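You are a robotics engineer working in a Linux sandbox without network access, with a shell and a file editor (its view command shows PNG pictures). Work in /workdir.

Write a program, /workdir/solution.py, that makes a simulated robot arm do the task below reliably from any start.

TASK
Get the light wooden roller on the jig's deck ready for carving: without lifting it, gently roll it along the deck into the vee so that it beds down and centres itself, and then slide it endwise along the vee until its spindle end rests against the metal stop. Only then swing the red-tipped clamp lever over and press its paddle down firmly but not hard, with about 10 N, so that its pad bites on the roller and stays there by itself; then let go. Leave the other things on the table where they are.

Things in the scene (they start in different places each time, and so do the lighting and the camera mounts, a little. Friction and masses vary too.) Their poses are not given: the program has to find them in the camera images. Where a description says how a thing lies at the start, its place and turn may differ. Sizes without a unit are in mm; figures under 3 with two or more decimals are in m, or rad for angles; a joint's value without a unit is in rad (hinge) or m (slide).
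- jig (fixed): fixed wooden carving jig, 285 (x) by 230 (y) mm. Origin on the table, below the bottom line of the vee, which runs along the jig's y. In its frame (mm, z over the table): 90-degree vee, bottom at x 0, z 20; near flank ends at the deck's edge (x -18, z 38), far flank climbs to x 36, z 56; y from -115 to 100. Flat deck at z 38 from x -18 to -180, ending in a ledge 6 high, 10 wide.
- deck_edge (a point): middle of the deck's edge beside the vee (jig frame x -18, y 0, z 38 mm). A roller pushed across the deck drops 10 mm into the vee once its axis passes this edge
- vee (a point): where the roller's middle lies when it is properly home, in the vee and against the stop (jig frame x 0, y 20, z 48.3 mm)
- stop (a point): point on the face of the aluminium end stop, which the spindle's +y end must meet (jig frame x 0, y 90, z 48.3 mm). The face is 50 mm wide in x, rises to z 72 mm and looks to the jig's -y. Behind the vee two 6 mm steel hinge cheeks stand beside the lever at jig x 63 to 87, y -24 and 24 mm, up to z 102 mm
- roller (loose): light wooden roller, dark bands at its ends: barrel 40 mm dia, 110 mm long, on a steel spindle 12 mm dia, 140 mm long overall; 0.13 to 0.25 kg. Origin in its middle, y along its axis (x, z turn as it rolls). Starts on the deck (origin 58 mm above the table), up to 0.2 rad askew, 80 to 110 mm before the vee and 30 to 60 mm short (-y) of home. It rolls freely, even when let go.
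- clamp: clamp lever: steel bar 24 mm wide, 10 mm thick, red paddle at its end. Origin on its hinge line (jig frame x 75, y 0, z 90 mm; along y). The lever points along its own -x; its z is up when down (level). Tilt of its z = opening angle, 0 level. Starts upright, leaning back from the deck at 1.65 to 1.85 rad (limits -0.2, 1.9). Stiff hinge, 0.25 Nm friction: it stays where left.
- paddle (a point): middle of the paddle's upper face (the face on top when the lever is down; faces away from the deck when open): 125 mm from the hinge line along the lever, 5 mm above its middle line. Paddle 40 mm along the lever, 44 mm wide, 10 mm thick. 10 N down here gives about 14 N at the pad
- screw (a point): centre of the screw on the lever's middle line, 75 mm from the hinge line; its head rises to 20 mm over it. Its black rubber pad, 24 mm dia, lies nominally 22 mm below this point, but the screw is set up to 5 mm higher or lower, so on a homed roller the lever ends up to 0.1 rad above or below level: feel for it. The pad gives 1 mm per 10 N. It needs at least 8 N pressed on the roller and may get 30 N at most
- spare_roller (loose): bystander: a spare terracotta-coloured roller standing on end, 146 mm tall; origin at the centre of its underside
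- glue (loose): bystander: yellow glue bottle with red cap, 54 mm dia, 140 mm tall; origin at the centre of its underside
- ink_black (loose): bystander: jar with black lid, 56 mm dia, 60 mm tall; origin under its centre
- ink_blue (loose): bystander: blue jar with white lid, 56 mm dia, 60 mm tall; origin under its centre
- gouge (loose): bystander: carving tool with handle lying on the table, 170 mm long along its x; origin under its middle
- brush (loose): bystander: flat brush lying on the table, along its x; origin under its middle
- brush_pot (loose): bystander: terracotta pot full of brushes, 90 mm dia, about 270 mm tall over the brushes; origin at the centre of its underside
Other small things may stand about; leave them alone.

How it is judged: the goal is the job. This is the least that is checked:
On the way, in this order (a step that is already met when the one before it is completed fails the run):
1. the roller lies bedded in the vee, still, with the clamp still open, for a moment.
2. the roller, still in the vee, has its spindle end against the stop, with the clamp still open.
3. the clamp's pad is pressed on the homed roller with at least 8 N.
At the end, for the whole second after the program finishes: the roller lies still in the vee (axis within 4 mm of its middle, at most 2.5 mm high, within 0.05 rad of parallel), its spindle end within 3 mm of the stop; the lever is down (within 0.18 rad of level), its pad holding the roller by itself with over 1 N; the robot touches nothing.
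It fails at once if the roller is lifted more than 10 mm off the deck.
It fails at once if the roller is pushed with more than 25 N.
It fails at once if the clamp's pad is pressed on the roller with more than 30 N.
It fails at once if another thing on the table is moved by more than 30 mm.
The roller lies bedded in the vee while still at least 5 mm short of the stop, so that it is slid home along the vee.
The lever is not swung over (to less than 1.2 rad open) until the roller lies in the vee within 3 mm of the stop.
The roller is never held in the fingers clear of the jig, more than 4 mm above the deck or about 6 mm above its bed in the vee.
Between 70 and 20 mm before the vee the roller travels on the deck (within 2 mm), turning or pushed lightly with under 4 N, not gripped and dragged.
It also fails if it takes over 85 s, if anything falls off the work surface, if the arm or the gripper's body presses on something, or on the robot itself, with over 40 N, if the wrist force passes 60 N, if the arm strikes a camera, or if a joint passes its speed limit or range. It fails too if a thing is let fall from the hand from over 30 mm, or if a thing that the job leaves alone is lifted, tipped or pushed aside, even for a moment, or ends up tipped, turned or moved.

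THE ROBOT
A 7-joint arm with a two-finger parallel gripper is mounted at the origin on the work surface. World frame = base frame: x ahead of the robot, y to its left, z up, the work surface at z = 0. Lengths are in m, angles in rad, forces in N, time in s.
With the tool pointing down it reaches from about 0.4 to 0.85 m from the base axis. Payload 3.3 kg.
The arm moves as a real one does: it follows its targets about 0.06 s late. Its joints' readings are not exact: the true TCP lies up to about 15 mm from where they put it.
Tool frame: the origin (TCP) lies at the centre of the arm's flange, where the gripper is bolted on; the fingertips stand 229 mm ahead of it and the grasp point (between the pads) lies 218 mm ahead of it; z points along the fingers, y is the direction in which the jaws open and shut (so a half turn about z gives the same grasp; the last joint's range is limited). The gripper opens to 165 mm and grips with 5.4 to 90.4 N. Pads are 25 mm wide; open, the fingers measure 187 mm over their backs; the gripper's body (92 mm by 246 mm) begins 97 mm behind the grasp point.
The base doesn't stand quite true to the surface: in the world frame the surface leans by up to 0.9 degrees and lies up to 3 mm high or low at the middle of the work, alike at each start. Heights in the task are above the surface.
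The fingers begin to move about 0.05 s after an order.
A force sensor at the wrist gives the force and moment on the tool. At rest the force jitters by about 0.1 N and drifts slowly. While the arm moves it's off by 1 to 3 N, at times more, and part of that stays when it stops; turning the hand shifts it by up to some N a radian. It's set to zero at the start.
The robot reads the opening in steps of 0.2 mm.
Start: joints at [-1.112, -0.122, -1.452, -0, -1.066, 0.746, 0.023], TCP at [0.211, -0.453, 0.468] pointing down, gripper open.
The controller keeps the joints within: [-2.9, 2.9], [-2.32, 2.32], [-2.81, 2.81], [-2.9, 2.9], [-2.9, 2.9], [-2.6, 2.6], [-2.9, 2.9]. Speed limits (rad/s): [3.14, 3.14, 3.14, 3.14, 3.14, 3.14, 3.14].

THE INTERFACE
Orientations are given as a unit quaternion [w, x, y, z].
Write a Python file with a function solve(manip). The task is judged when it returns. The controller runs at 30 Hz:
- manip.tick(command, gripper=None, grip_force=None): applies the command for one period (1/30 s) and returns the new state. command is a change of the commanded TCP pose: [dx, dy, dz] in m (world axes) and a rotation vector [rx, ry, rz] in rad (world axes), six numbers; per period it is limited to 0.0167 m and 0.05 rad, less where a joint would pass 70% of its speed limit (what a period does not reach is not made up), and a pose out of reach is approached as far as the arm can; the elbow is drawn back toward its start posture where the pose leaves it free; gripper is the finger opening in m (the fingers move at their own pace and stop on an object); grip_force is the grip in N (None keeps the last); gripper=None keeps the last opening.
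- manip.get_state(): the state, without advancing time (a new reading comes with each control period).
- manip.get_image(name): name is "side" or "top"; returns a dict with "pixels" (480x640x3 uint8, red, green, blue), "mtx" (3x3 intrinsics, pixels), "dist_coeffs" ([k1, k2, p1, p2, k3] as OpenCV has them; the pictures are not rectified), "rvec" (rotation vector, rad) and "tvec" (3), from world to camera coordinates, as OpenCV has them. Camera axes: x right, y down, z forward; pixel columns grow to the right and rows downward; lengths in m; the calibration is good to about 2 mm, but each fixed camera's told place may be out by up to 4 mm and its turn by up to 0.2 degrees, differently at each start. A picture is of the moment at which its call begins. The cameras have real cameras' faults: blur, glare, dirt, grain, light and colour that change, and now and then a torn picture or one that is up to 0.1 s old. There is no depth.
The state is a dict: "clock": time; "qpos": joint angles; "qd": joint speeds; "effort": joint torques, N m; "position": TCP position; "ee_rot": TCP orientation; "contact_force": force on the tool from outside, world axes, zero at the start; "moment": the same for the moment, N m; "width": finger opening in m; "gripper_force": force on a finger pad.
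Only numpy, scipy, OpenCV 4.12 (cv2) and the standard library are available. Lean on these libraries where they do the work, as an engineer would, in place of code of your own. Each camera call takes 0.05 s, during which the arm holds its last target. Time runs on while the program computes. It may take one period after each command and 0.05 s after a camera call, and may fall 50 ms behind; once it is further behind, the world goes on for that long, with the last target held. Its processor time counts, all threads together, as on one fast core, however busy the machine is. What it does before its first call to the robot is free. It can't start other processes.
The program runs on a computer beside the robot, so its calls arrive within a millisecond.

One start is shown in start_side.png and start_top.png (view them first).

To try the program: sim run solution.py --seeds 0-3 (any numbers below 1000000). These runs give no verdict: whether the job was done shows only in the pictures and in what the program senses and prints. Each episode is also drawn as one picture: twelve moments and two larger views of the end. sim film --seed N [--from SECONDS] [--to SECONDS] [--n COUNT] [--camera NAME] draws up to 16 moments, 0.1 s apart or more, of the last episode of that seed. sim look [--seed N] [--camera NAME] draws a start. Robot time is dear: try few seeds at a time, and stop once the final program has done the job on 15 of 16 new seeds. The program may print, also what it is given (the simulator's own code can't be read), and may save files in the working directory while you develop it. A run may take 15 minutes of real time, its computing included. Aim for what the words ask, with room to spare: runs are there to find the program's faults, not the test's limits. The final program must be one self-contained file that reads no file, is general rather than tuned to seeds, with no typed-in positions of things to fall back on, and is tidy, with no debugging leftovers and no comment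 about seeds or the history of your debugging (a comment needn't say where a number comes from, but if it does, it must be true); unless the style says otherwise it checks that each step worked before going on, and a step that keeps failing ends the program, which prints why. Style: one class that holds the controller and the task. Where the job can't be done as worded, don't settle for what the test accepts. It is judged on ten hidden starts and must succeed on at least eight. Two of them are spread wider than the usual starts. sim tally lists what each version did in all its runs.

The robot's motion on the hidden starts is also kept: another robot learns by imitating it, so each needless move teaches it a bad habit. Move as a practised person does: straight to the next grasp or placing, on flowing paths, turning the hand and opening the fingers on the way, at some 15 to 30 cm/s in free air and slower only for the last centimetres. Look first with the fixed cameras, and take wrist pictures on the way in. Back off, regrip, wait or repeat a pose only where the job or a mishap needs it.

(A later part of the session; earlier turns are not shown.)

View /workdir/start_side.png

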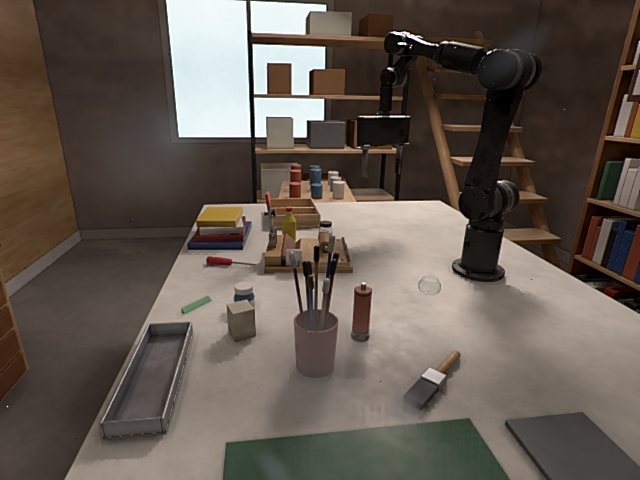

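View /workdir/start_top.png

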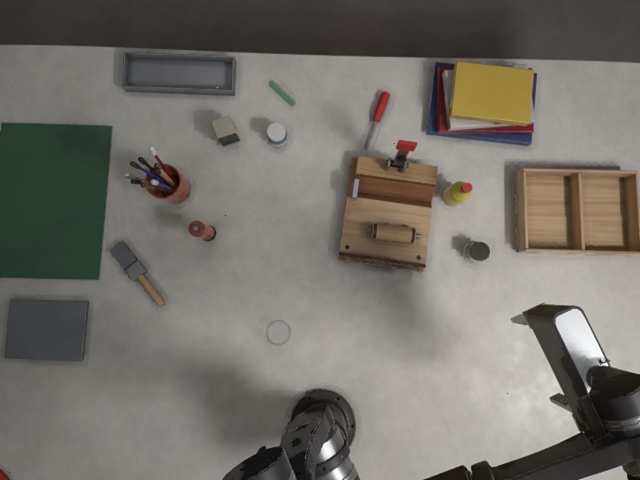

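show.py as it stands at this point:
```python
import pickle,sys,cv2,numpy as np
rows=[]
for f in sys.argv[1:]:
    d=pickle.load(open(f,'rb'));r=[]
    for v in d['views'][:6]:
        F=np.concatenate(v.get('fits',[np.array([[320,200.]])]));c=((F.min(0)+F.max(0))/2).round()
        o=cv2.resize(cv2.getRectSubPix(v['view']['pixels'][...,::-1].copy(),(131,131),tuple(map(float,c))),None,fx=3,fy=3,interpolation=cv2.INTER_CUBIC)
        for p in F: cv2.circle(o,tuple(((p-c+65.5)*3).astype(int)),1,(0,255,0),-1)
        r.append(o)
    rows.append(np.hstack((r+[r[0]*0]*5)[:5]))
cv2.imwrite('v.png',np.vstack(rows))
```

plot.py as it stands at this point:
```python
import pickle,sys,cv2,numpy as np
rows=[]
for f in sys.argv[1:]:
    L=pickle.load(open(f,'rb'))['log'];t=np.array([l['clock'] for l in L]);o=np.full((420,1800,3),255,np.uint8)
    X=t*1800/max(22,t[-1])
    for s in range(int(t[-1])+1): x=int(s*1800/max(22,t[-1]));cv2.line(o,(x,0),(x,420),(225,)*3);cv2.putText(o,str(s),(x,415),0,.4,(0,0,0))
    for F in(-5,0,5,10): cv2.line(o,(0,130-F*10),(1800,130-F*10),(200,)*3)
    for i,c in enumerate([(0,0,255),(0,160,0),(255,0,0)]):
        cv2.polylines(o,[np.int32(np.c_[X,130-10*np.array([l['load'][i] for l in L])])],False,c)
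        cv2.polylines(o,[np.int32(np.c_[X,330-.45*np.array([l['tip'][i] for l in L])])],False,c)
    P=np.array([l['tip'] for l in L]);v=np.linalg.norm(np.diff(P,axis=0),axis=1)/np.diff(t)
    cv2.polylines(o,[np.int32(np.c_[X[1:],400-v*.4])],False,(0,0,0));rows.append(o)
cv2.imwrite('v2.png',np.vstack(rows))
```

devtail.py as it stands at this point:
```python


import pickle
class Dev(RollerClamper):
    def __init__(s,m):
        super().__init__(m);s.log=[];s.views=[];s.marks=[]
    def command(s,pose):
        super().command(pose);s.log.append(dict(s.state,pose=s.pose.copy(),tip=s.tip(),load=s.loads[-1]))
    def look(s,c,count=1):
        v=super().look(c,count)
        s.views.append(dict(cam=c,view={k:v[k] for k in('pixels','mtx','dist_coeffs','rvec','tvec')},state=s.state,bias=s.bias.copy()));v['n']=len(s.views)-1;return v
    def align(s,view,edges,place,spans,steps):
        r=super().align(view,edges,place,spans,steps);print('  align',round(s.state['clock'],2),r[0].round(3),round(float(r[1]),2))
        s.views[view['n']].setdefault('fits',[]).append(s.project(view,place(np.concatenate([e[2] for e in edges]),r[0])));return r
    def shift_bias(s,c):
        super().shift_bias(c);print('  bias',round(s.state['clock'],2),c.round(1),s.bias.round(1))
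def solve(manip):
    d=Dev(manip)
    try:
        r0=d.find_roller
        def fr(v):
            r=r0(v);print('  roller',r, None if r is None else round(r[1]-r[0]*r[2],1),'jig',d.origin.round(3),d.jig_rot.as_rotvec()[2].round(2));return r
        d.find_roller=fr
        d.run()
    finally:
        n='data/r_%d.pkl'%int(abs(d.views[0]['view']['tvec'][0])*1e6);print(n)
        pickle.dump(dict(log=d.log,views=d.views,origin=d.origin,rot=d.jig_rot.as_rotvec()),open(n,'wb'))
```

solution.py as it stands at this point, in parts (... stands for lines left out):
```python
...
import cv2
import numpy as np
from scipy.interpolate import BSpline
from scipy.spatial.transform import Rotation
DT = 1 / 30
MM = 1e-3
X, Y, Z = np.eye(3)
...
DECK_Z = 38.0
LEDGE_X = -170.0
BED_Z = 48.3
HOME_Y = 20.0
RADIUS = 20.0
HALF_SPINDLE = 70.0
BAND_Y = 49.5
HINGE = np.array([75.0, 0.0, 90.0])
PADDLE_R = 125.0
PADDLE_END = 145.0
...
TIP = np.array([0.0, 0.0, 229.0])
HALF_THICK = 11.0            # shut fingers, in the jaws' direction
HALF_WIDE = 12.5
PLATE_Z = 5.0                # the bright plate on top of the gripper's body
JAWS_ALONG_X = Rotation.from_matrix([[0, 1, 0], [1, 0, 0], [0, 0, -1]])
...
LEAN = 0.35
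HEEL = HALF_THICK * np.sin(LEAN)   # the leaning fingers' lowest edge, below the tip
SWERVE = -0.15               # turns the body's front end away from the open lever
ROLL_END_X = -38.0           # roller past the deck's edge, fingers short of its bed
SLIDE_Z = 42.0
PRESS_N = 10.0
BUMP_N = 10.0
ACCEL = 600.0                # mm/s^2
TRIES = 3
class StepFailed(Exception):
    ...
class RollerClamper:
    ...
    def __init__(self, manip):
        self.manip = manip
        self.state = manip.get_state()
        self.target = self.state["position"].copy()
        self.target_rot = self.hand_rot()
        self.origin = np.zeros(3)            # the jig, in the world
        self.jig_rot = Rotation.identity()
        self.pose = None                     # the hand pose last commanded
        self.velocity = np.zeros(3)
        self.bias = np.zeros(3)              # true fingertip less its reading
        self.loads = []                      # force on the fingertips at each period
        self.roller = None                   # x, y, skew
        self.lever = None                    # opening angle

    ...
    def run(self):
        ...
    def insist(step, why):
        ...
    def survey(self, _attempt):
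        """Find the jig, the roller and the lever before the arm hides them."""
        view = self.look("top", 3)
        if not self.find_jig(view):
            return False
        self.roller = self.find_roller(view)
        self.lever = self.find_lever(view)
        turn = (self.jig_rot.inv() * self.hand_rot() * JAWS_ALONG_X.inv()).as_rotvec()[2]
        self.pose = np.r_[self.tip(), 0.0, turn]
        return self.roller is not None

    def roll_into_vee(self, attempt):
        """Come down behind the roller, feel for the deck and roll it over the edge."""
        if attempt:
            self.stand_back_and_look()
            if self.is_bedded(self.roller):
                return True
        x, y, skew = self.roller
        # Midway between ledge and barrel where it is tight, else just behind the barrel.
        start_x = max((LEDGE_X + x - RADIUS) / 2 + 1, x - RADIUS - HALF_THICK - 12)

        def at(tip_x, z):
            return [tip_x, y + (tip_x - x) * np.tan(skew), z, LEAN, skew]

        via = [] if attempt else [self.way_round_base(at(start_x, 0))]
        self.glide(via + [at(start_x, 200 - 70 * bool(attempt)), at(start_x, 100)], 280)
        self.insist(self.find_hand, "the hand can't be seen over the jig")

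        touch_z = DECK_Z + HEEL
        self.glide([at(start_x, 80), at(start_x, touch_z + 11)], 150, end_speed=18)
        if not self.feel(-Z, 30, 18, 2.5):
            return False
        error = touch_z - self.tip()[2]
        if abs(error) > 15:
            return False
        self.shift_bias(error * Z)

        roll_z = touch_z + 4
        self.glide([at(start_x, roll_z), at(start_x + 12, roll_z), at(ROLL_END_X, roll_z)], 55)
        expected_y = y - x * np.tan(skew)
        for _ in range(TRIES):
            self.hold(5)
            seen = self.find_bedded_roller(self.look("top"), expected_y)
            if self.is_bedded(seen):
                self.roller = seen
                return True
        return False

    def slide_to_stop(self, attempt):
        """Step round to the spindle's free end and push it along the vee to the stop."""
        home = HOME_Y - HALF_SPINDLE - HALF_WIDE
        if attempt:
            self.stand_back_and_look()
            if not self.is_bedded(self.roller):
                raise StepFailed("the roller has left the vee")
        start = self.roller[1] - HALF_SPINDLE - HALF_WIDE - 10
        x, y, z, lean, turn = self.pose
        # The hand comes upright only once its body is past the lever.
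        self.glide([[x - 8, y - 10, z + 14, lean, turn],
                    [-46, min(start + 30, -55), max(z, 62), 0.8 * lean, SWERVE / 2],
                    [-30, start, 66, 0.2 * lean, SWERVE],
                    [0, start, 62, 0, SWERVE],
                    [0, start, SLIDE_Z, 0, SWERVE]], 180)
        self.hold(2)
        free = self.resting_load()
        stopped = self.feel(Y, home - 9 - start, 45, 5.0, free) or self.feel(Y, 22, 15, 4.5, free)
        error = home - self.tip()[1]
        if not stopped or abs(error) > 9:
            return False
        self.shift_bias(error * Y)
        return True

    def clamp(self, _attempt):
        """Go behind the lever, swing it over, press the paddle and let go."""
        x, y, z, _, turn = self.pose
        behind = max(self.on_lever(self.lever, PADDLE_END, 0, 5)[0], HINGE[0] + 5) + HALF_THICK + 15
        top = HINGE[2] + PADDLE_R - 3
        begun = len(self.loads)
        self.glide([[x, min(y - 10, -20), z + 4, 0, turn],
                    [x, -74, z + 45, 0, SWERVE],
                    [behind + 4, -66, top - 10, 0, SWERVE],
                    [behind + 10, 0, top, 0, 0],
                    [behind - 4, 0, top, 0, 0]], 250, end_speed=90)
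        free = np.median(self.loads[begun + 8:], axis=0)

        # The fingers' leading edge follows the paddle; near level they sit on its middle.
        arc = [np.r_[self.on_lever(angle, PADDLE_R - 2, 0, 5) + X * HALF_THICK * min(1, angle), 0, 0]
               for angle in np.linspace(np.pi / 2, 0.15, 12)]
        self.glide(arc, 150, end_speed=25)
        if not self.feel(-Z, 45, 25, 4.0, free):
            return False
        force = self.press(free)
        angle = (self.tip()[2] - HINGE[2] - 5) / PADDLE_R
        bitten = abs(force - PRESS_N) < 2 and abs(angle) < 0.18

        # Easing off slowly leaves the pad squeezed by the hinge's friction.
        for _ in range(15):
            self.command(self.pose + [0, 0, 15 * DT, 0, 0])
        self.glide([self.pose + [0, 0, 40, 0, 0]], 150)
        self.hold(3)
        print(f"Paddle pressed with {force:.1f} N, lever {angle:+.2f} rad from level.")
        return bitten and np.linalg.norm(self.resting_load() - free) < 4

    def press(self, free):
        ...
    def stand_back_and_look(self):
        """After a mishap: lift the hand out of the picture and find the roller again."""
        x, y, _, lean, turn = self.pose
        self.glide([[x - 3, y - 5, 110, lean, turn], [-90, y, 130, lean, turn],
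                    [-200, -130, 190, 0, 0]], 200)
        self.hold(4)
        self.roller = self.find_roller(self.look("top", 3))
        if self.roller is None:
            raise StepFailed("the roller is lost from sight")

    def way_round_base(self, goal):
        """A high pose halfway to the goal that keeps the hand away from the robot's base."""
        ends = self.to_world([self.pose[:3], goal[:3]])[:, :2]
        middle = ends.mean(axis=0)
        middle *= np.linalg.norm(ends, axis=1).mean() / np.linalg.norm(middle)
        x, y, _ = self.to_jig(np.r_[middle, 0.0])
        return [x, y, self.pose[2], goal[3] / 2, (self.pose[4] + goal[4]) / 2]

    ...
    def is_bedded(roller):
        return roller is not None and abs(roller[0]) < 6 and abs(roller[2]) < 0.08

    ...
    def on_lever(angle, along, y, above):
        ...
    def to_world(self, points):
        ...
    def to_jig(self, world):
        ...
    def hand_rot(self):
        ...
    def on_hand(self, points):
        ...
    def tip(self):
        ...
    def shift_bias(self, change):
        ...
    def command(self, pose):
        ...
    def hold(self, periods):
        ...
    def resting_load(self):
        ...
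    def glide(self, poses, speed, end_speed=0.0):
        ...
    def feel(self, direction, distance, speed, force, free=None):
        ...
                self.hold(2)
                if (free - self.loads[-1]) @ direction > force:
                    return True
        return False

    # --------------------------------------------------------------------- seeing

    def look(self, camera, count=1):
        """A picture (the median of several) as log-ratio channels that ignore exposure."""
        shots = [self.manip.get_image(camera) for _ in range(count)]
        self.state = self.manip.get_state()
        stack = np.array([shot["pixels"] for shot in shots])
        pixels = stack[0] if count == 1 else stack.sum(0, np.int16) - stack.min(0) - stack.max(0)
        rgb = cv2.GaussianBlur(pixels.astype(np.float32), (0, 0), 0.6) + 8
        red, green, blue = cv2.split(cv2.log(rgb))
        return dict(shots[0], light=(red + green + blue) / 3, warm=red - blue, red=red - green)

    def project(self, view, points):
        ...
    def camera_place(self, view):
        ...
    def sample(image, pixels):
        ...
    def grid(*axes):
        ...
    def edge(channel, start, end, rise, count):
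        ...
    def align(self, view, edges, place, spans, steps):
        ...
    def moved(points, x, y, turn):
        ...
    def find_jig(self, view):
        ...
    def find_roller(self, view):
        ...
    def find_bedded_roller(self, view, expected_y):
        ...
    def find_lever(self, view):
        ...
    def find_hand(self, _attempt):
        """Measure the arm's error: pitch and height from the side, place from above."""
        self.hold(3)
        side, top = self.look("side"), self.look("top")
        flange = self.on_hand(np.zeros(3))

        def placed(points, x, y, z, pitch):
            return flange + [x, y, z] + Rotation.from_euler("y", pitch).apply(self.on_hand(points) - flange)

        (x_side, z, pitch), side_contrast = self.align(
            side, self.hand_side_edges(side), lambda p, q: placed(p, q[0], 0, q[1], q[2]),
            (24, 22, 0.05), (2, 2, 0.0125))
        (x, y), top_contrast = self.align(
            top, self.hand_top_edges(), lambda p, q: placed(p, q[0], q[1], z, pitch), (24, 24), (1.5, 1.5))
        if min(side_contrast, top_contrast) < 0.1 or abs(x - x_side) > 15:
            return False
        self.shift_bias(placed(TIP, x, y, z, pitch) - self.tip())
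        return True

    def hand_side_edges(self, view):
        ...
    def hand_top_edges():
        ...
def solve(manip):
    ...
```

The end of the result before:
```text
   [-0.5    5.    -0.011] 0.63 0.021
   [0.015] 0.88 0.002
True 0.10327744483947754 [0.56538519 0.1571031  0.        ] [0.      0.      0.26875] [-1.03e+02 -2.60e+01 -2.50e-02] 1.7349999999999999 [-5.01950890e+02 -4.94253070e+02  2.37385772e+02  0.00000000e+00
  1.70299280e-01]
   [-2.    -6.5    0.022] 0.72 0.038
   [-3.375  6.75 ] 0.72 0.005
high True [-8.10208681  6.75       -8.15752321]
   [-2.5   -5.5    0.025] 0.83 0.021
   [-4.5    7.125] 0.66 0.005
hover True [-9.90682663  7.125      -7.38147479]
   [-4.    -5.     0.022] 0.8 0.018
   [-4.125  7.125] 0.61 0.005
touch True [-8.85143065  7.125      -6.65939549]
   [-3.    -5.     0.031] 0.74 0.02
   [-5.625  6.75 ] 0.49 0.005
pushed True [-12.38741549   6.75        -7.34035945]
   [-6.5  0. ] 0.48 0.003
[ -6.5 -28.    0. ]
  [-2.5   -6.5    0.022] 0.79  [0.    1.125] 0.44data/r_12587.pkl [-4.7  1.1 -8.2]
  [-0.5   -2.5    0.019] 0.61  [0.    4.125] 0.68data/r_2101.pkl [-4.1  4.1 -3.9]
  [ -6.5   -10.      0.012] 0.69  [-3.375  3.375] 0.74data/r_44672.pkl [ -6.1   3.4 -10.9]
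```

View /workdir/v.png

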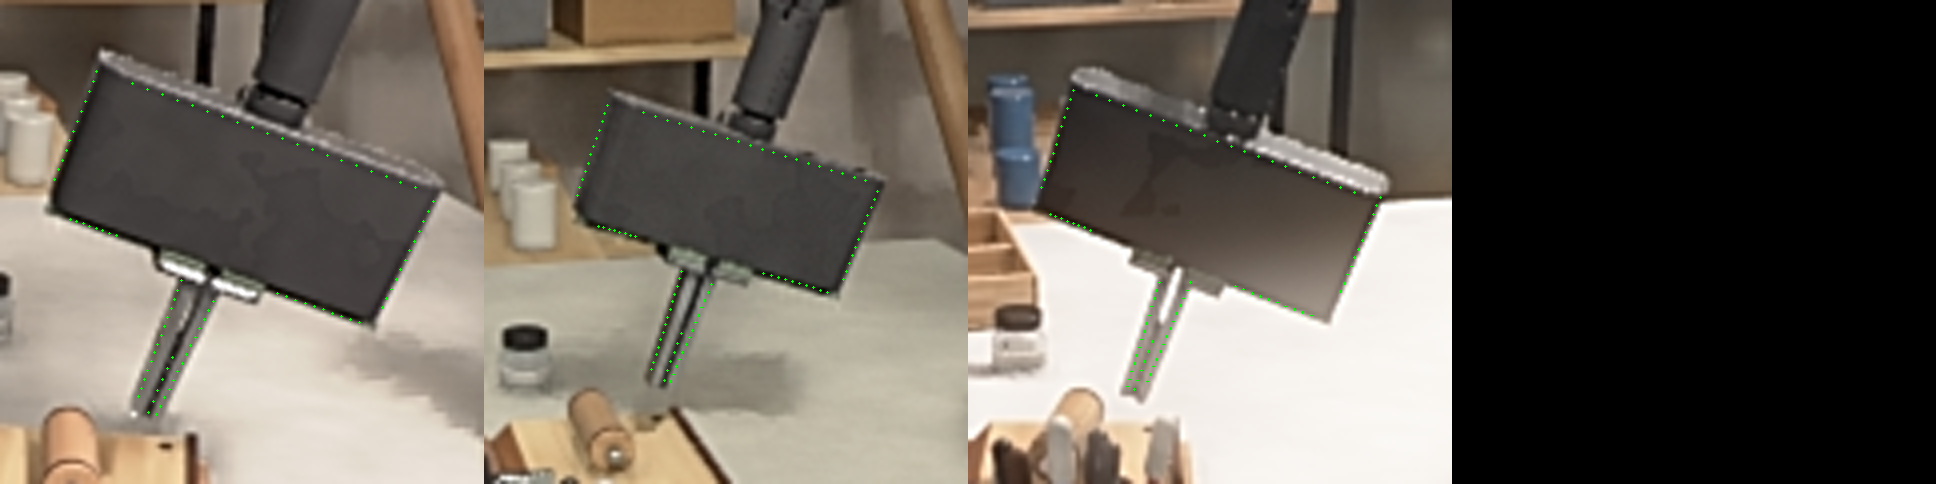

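```bash
cd /workdir; cat solution.py devtail.py > dev.py; sim run dev.py --seeds 0,130,119 2>&1 | tee out.txt; F=$(grep -o 'data/r_.*' out.txt); python3 show.py $F; python3 plot.py $F
```

View /workdir/v.png

View /workdir/v2.png

```text
seed 0: ran (17.25 s, 0.05 s of it while the program computed)
  peaks (forces smoothed over 0.04 s; joint_speed as a share of its limit): {'wrist_N': 10.36, 'joint_speed': 0.44}
  printed:
      align 0.15 [ 1.    -1.5   -0.011] 0.54
      roller [-89.  -12.    0.1] -3.1 jig [0.55  0.048 0.   ] -0.29
      align 0.15 [0.02] 0.86
      align 3.18 [-2.5   -6.5    0.022] 0.79
      align 3.18 [-0.75   1.125] 0.45
      bias 3.18 [-5.5  1.1 -8.2] [-5.5  1.1 -8.2]
      bias 4.73 [0.  0.  3.7] [-5.5  1.1 -4.5]
      align 6.85 [-2. -2.] 0.4
      bias 9.78 [0.  0.9 0. ] [-5.5  2.  -4.5]
    Paddle pressed with 9.8 N, lever -0.07 rad from level.
    Done: the roller is home and clamped.
    data/r_12587.pkl
seed 130: ran (16.15 s, 0.05 s of it while the program computed)
  peaks (forces smoothed over 0.04 s; joint_speed as a share of its limit): {'wrist_N': 10.67, 'joint_speed': 0.3}
  printed:
      align 0.15 [-1.     3.    -0.015] 0.58
      roller [-8.90000000e+01 -2.80000000e+01  3.33066907e-16] -28.0 jig [ 0.49  -0.129  0.   ] -0.06
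      align 0.15 [0.05] 0.84
      align 2.38 [-0.5   -2.5    0.019] 0.61
      align 2.38 [-0.375  4.5  ] 0.68
      bias 2.38 [-4.4  4.5 -3.9] [-4.4  4.5 -3.9]
      bias 3.93 [0.  0.  3.2] [-4.4  4.5 -0.7]
      align 6.05 [-2.  -0.5] 0.41
      bias 9.22 [0.  3.7 0. ] [-4.4  8.2 -0.7]
    Paddle pressed with 10.0 N, lever +0.05 rad from level.
    Done: the roller is home and clamped.
    data/r_2101.pkl
seed 119: ran (18.28 s, 0.18 s of it while the program computed)
  peaks (forces smoothed over 0.04 s; joint_speed as a share of its limit): {'wrist_N': 10.32, 'joint_speed': 0.45}
  printed:
      align 0.15 [ 1.5   -1.5   -0.015] 0.64
      roller [-89.  -40.   -0.2] -57.8 jig [ 0.593 -0.039  0.   ] -0.22
      align 0.15 [0.025] 0.87
      align 3.02 [ -7.    -10.      0.012] 0.69
      align 3.02 [-3.375  3.375] 0.74
      bias 3.02 [ -6.1   3.4 -10.9] [ -6.1   3.4 -10.9]
      bias 4.77 [0.  0.  6.9] [-6.1  3.4 -4.1]
      align 6.92 [-1.5  2. ] 0.42
      bias 10.75 [0.  3.2 0. ] [-6.1  6.6 -4.1]
    Paddle pressed with 9.8 N, lever -0.07 rad from level.
    Done: the roller is home and clamped.
    data/r_44672.pkl
seed 0 drawn, picture: /workdir/pics/film_10_0.png
seed 119 drawn, picture: /workdir/pics/film_10_119.png
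seed 130 drawn, picture: /workdir/pics/film_10_130.png
3 run
```

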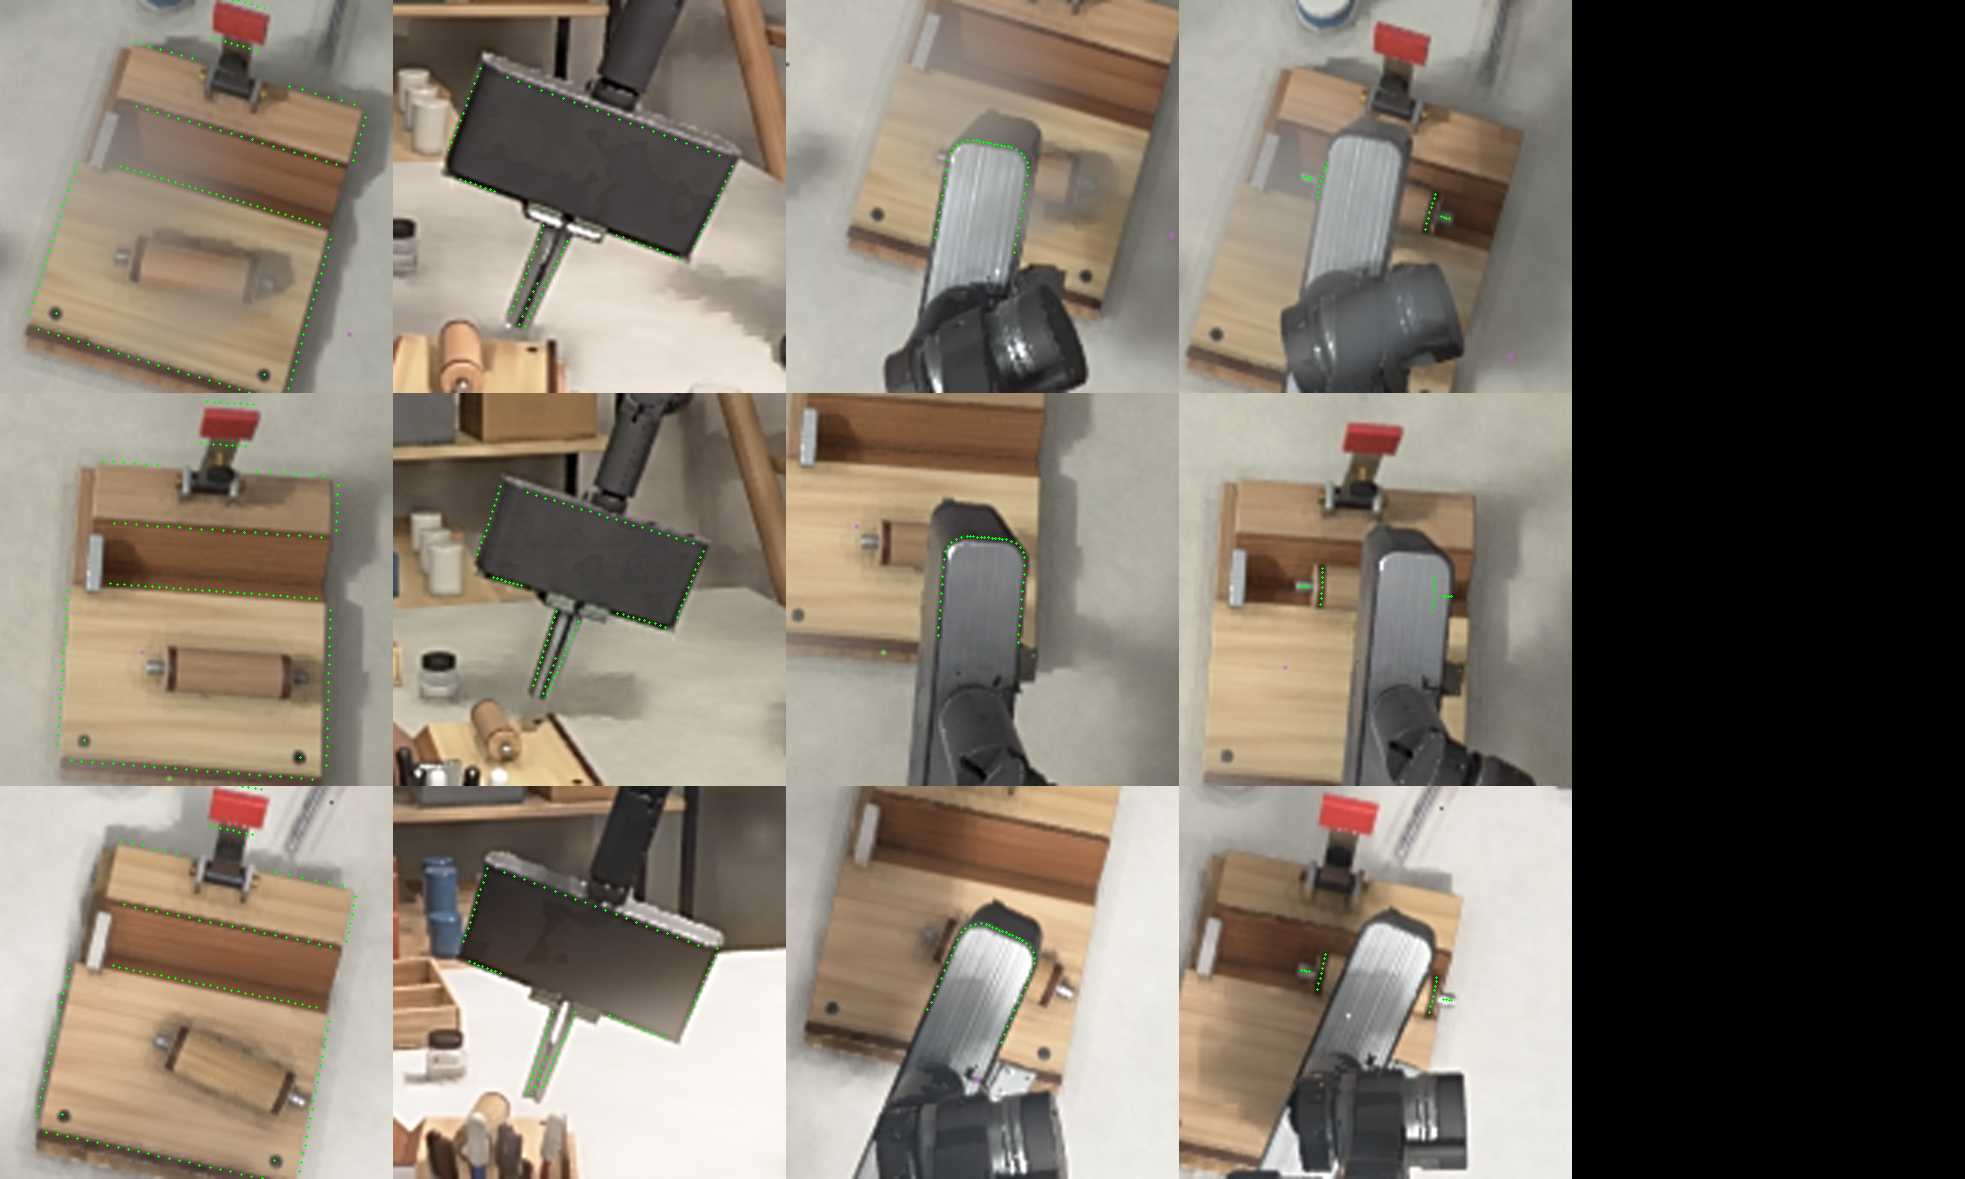

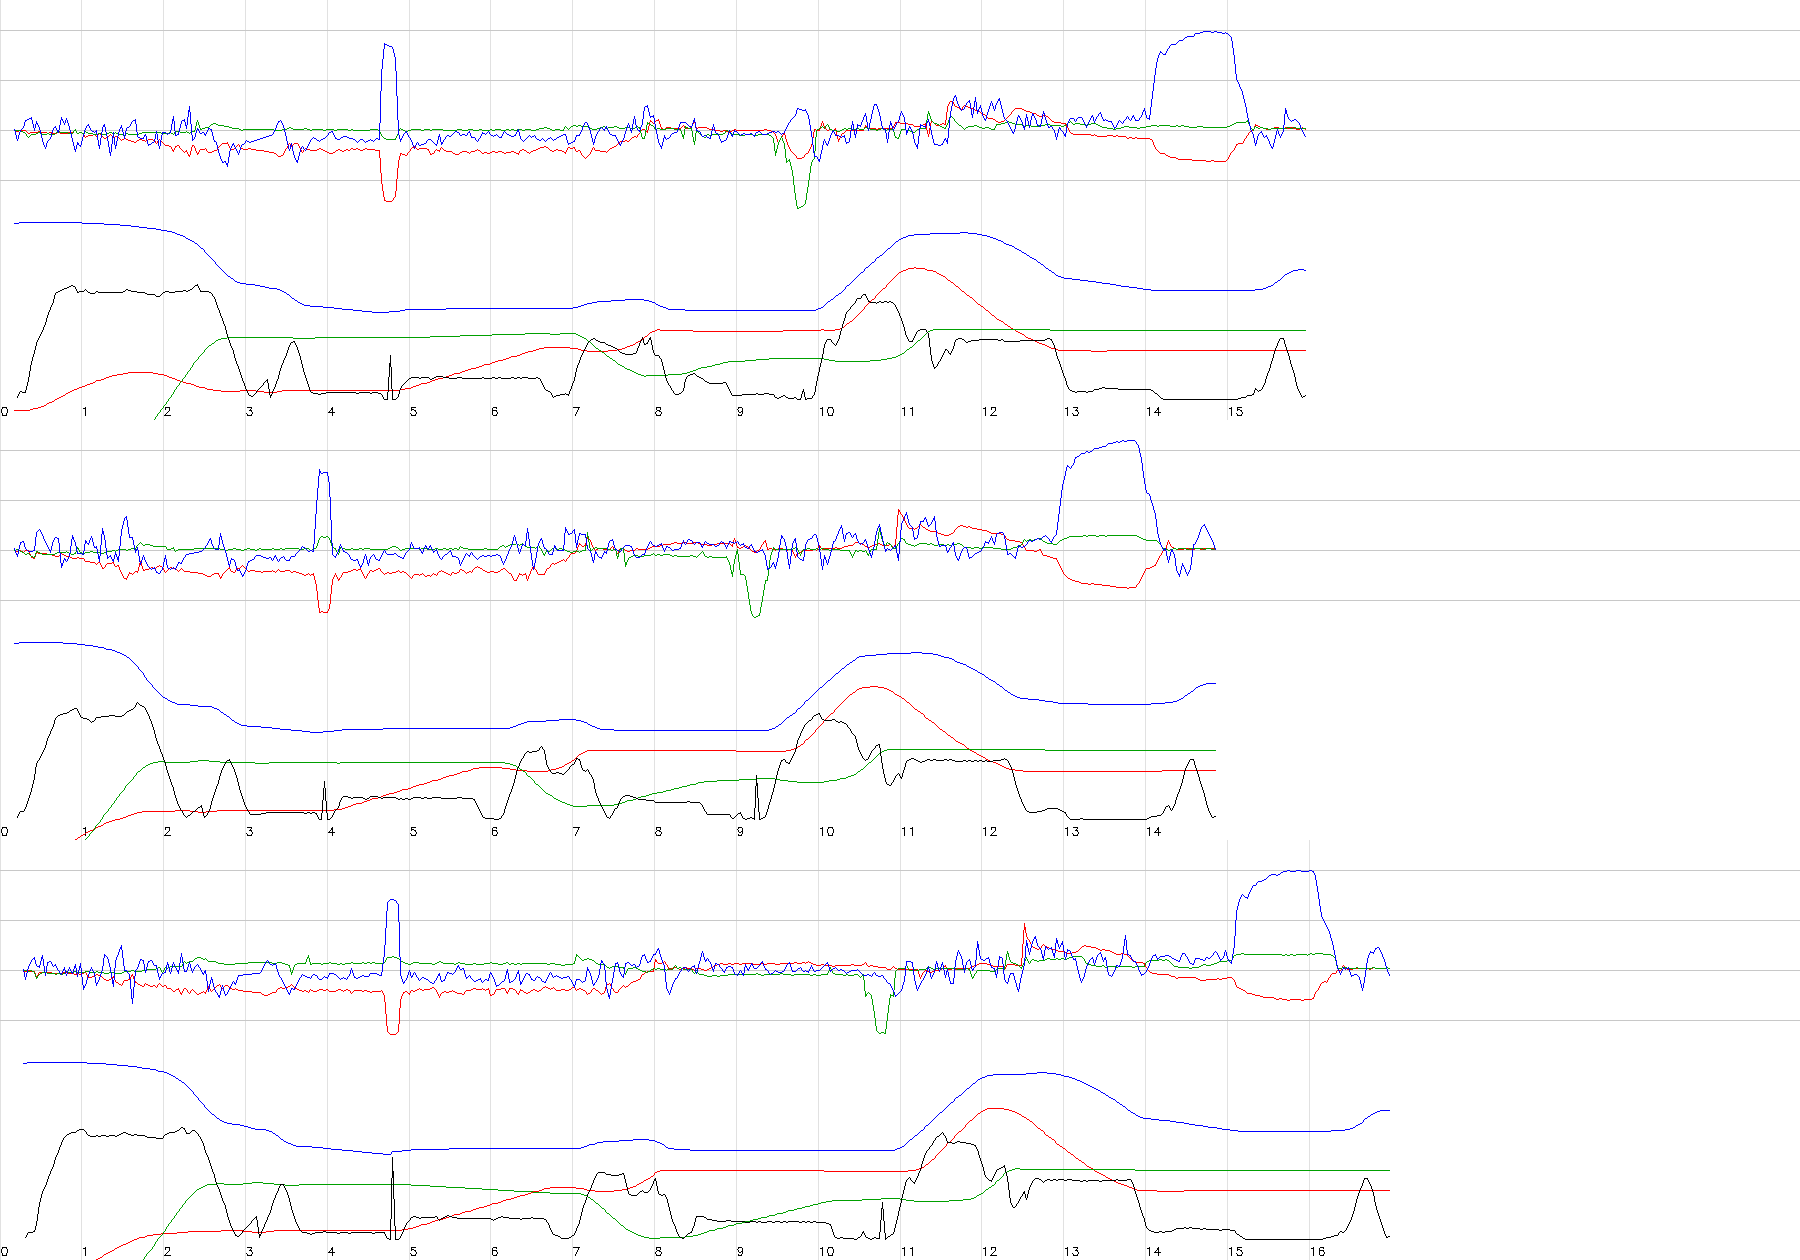

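View /workdir/pics/film_10_130.png

```bash
cd /workdir; sim film --seed 130 --from 4 --to 15 --n 16 --camera side
```

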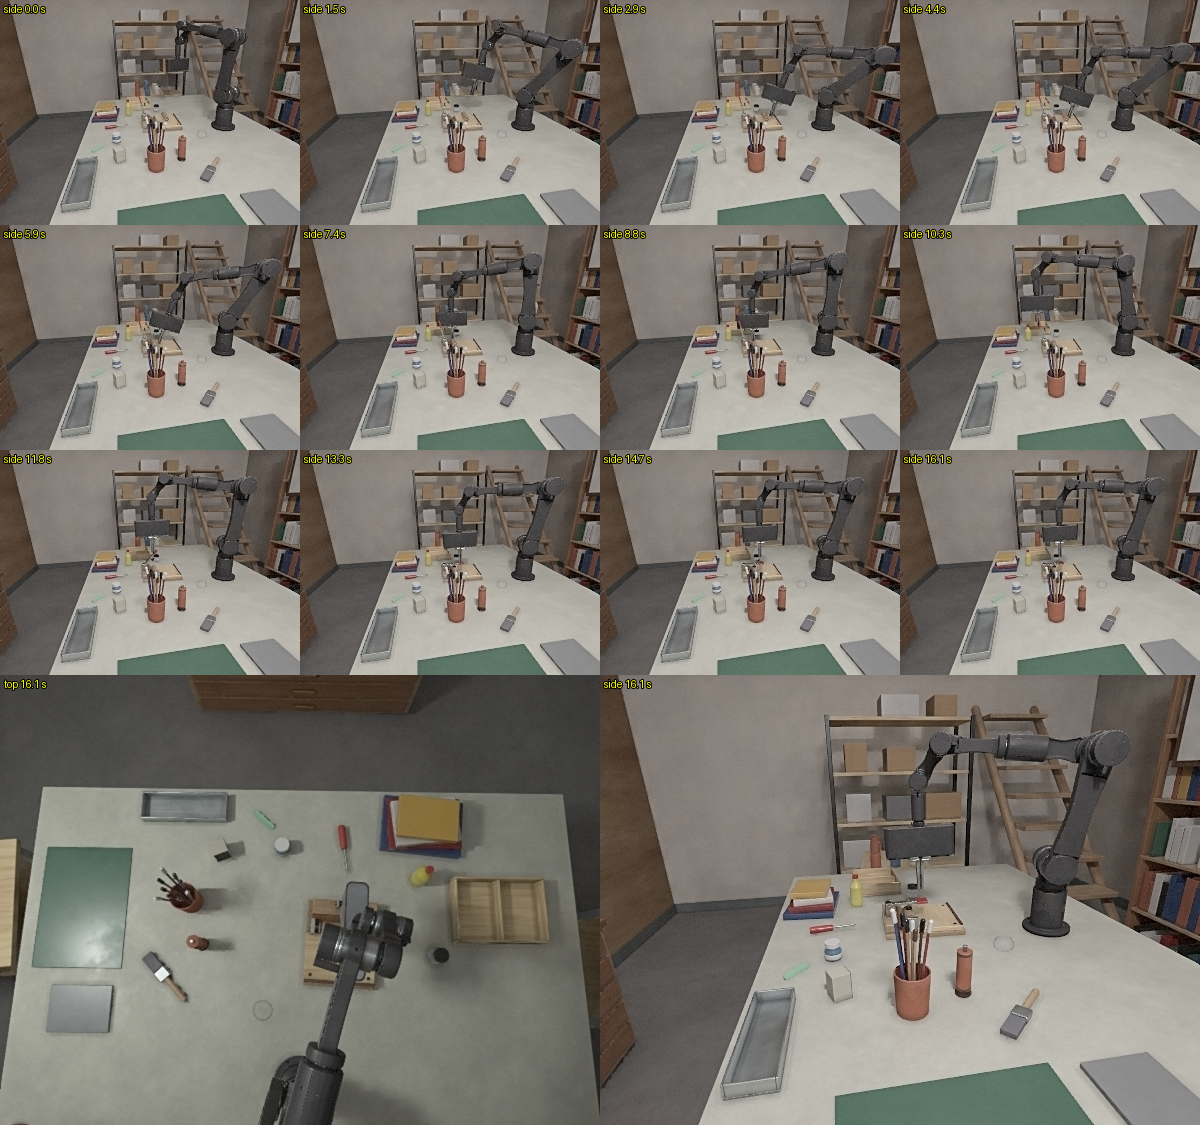

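```text
picture: /workdir/pics/part_0_130.png
```

```bash
cd /workdir; python3 - <<'E'
s=open('solution.py').read()
def rep(a,b):
    global s
    assert a in s,a
    s=s.replace(a,b)
rep('''    def look(self, camera, count=1):
        """A picture (the median of several) as log-ratio channels that ignore exposure."""
        shots = [self.manip.get_image(camera) for _ in range(count)]''','''    def look(self, camera):
        """The median of three pictures, as log channels whose contrasts ignore exposure."""
        shots = [self.manip.get_image(camera) for _ in range(3)]''')
rep("stack[0] if count == 1 else stack.sum","stack.sum")
rep('self.look("top", 3)','self.look("top")')
rep("        self.hold(3)\n        side, top","        self.hold(1)\n        side, top")
rep("            self.hold(5)\n            seen","            self.hold(4)\n            seen")
rep("        self.pose = np.r_[self.tip(), 0.0, turn]\n","        self.pose = self.start_pose = np.r_[self.tip(), 0.0, turn]\n")
rep("        self.velocity = np.zeros(3)\n","        self.start_pose = None\n        self.velocity = np.zeros(3)\n")
rep('''        via = [] if attempt else [self.way_round_base(at(start_x, 0))]
        self.glide(via + [at(start_x, 200 - 70 * bool(attempt)), at(start_x, 100)], 280)
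''','''        self.glide([self.way_round_base(at(start_x, 0)), at(start_x, 200), at(start_x, 100)], 280)
''')
rep('''        self.glide([[x - 3, y - 5, 110, lean, turn], [-90, y, 130, lean, turn],
                    [-200, -130, 190, 0, 0]], 200)
        self.hold(4)
''','''        self.glide([[x - 4, y - 8, 110, lean, turn], [min(x, -90), y - 8, 220, lean, turn],
                    self.way_round_base(self.start_pose), self.start_pose], 280)
''')
rep("return [x, y, self.pose[2], goal[3] / 2, (self.pose[4] + goal[4]) / 2]","return np.r_[x, y, self.start_pose[2], (self.pose[3:] + goal[3:]) / 2]")
rep("HALF_WIDE - 10\n","HALF_WIDE - 12\n")
rep("self.feel(Y, home - 9 - start, 45, 5.0, free) or self.feel(Y, 22, 15, 4.5, free)","self.feel(Y, home - 10 - start, 45, 4.5, free) or self.feel(Y, 28, 15, 4.5, free)")
rep("abs(error) > 9:","abs(error) > 12:")
rep("abs(roller[0]) < 6 and abs(roller[2]) < 0.08","abs(roller[0]) < 9 and abs(roller[2]) < 0.1")
open('solution.py','w').write(s)
s=open('devtail.py').read()
rep("def look(s,c,count=1):","def look(s,c):");rep("look(c,count)","look(c)")
rep("        d.run()\n","        d.run()\n        if AUDIT: audit(d)\n")
s+='''
AUDIT=True
def audit(d):
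    n=len(d.log);d.hold(60);free=d.resting_load()
    z=min(l['pose'][2] for l in d.log[n-60:n])
    d.glide([np.r_[d.pose[:2],z+9,0,0]],150);d.feel(-Z,14,5,9,free)
    for _ in range(15): d.command(d.pose+[0,0,.5,0,0])
    d.glide([d.pose+[0,0,40,0,0]],150);d.stand_back_and_look()
    v=d.look('top');print('  final',d.find_bedded_roller(v,20))
'''
open('devtail.py','w').write(s)
E
cat solution.py devtail.py > dev.py; sim run dev.py --seeds 158,164,123 2>&1 | tee out.txt; F=$(grep -o 'data/r_.*' out.txt); python3 show.py $F; python3 - $F <<'E'
import pickle,sys,cv2,numpy as np
rows=[]
for f in sys.argv[1:]:
    L=[l for l in pickle.load(open(f,'rb'))['log'] if l['clock']>12 and abs(l['tip'][0]+45)<15 and l['tip'][2]<125]
    z=np.array([l['tip'][2] for l in L]);F=np.array([l['load'][2] for l in L]);t=np.array([l['clock'] for l in L]);o=np.full((500,600,3),255,np.uint8)
    t1=t[np.argmax(F>8.5)]
    for i in range(8): cv2.line(o,(i*80+20,0),(i*80+20,500),(220,)*3)
    for i in range(0,12,2): cv2.line(o,(0,460-40*i),(600,460-40*i),(220,)*3)
    for m,c in((t<t1+.7,(255,0,0)),((t>=t1+.7)&(t<t1+2),(0,160,0)),(t>t1+2.5,(0,0,255))):
        cv2.polylines(o,[np.int32(np.c_[20+80*(z[m]-z.min()),460-40*F[m]])],False,c)
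    rows.append(o)
cv2.imwrite('v2.png',np.hstack(rows))
E
```

View /workdir/v.png

View /workdir/v2.png

```text
seed 158: ran (25.43 s, 0.13 s of it while the program computed)
  peaks (forces smoothed over 0.04 s; joint_speed as a share of its limit): {'wrist_N': 11.8, 'joint_speed': 0.3}
  printed:
      align 0.15 [1.5   1.5   0.019] 0.51
      roller [-87.  -10.    0.2] 7.4 jig [0.534 0.023 0.   ] 0.06
      align 0.15 [-0.055] 0.68
      align 3.09 [ 1.5   -2.     0.025] 0.69
      align 3.09 [-3.75  0.  ] 0.57
      bias 3.09 [-9.2  0.  -3.9] [-9.2  0.  -3.9]
      bias 4.55 [0. 0. 1.] [-9.2  0.  -2.8]
      align 6.73 [ 0.  -5.5] 0.3
      bias 9.57 [0.  1.2 0. ] [-9.2  1.2 -2.8]
    Paddle pressed with 9.9 N, lever -0.05 rad from level.
    Done: the roller is home and clamped.
      roller [-5.00000000e+00  3.60000000e+01  3.33066907e-16] 36.0 jig [0.534 0.023 0.   ] 0.06
      align 24.13 [-1.  -0.5] 0.38
      final [-1.  19.5  0. ]
    data/r_16144.pkl
seed 164: ran (25.68 s, 0.12 s of it while the program computed)
  peaks (forces smoothed over 0.04 s; joint_speed as a share of its limit): {'wrist_N': 10.41, 'joint_speed': 0.41}
  printed:
      align 0.15 [3.  0.5 0. ] 0.63
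      roller [-107.     -12.      -0.175] -30.7 jig [ 0.619 -0.103  0.   ] -0.2
      align 0.15 [-0.07] 0.85
      align 3.1 [-9.5e+00 -4.5e+00  9.0e-03] 0.85
      align 3.1 [-3.   -3.75] 0.77
      bias 3.1 [-5.  -3.8 -5.2] [-5.  -3.8 -5.2]
      bias 4.5 [0.  0.  1.2] [-5.  -3.8 -4. ]
      align 6.98 [-2.5  2. ] 0.5
      bias 10.35 [0.  3.7 0. ] [-5.  -0.1 -4. ]
    Paddle pressed with 9.8 N, lever +0.04 rad from level.
    Done: the roller is home and clamped.
      roller [-63.   -68.    -0.15] -77.4 jig [ 0.619 -0.103  0.   ] -0.2
      align 24.38 [-3. -1.] 0.68
      final [-3. 19.  0.]
    data/r_26617.pkl
seed 123: stopped at 24.10 s: the program stopped with an error, or used up its computing time (24.1 s, 0.15 s of it while the program computed)
  peaks (forces smoothed over 0.04 s; joint_speed as a share of its limit): {'wrist_N': 12.48, 'joint_speed': 0.38}
  printed:
    Traceback (most recent call last):
      File "/workdir/dev.py", line 539, in solve
        if AUDIT: audit(d)
                  ~~~~~^^^
      File "/workdir/dev.py", line 550, in audit
        d.glide([d.pose+[0,0,40,0,0]],150);d.stand_back_and_look()
                                           ~~~~~~~~~~~~~~~~~~~~~^^
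      File "/workdir/dev.py", line 210, in stand_back_and_look
        raise StepFailed("the roller is lost from sight")
    program.StepFailed: the roller is lost from sight
      align 0.15 [ 1.5   -4.     0.015] 0.3
      roller [-1.05e+02 -1.80e+01 -1.00e-01] -28.5 jig [ 0.569 -0.173  0.   ] -0.19
      align 0.15 [0.075] 0.47
      align 2.75 [-4.    -3.     0.019] 0.58
      align 2.75 [-1.875  4.125] 0.36
      bias 2.75 [-5.9  4.1 -4.4] [-5.9  4.1 -4.4]
      bias 4.27 [0.  0.  2.2] [-5.9  4.1 -2.2]
      align 6.72 [-1.  1.] 0.23
      bias 9.88 [0.  5.5 0. ] [-5.9  9.6 -2.2]
    Paddle pressed with 9.7 N, lever -0.06 rad from level.
    Done: the roller is home and clamped.
      roller None None jig [ 0.569 -0.173  0.   ] -0.19
    data/r_14613.pkl
seed 123 drawn, picture: /workdir/pics/film_13_123.png
seed 158 drawn, picture: /workdir/pics/film_13_158.png
seed 164 drawn, picture: /workdir/pics/film_13_164.png
3 run
```

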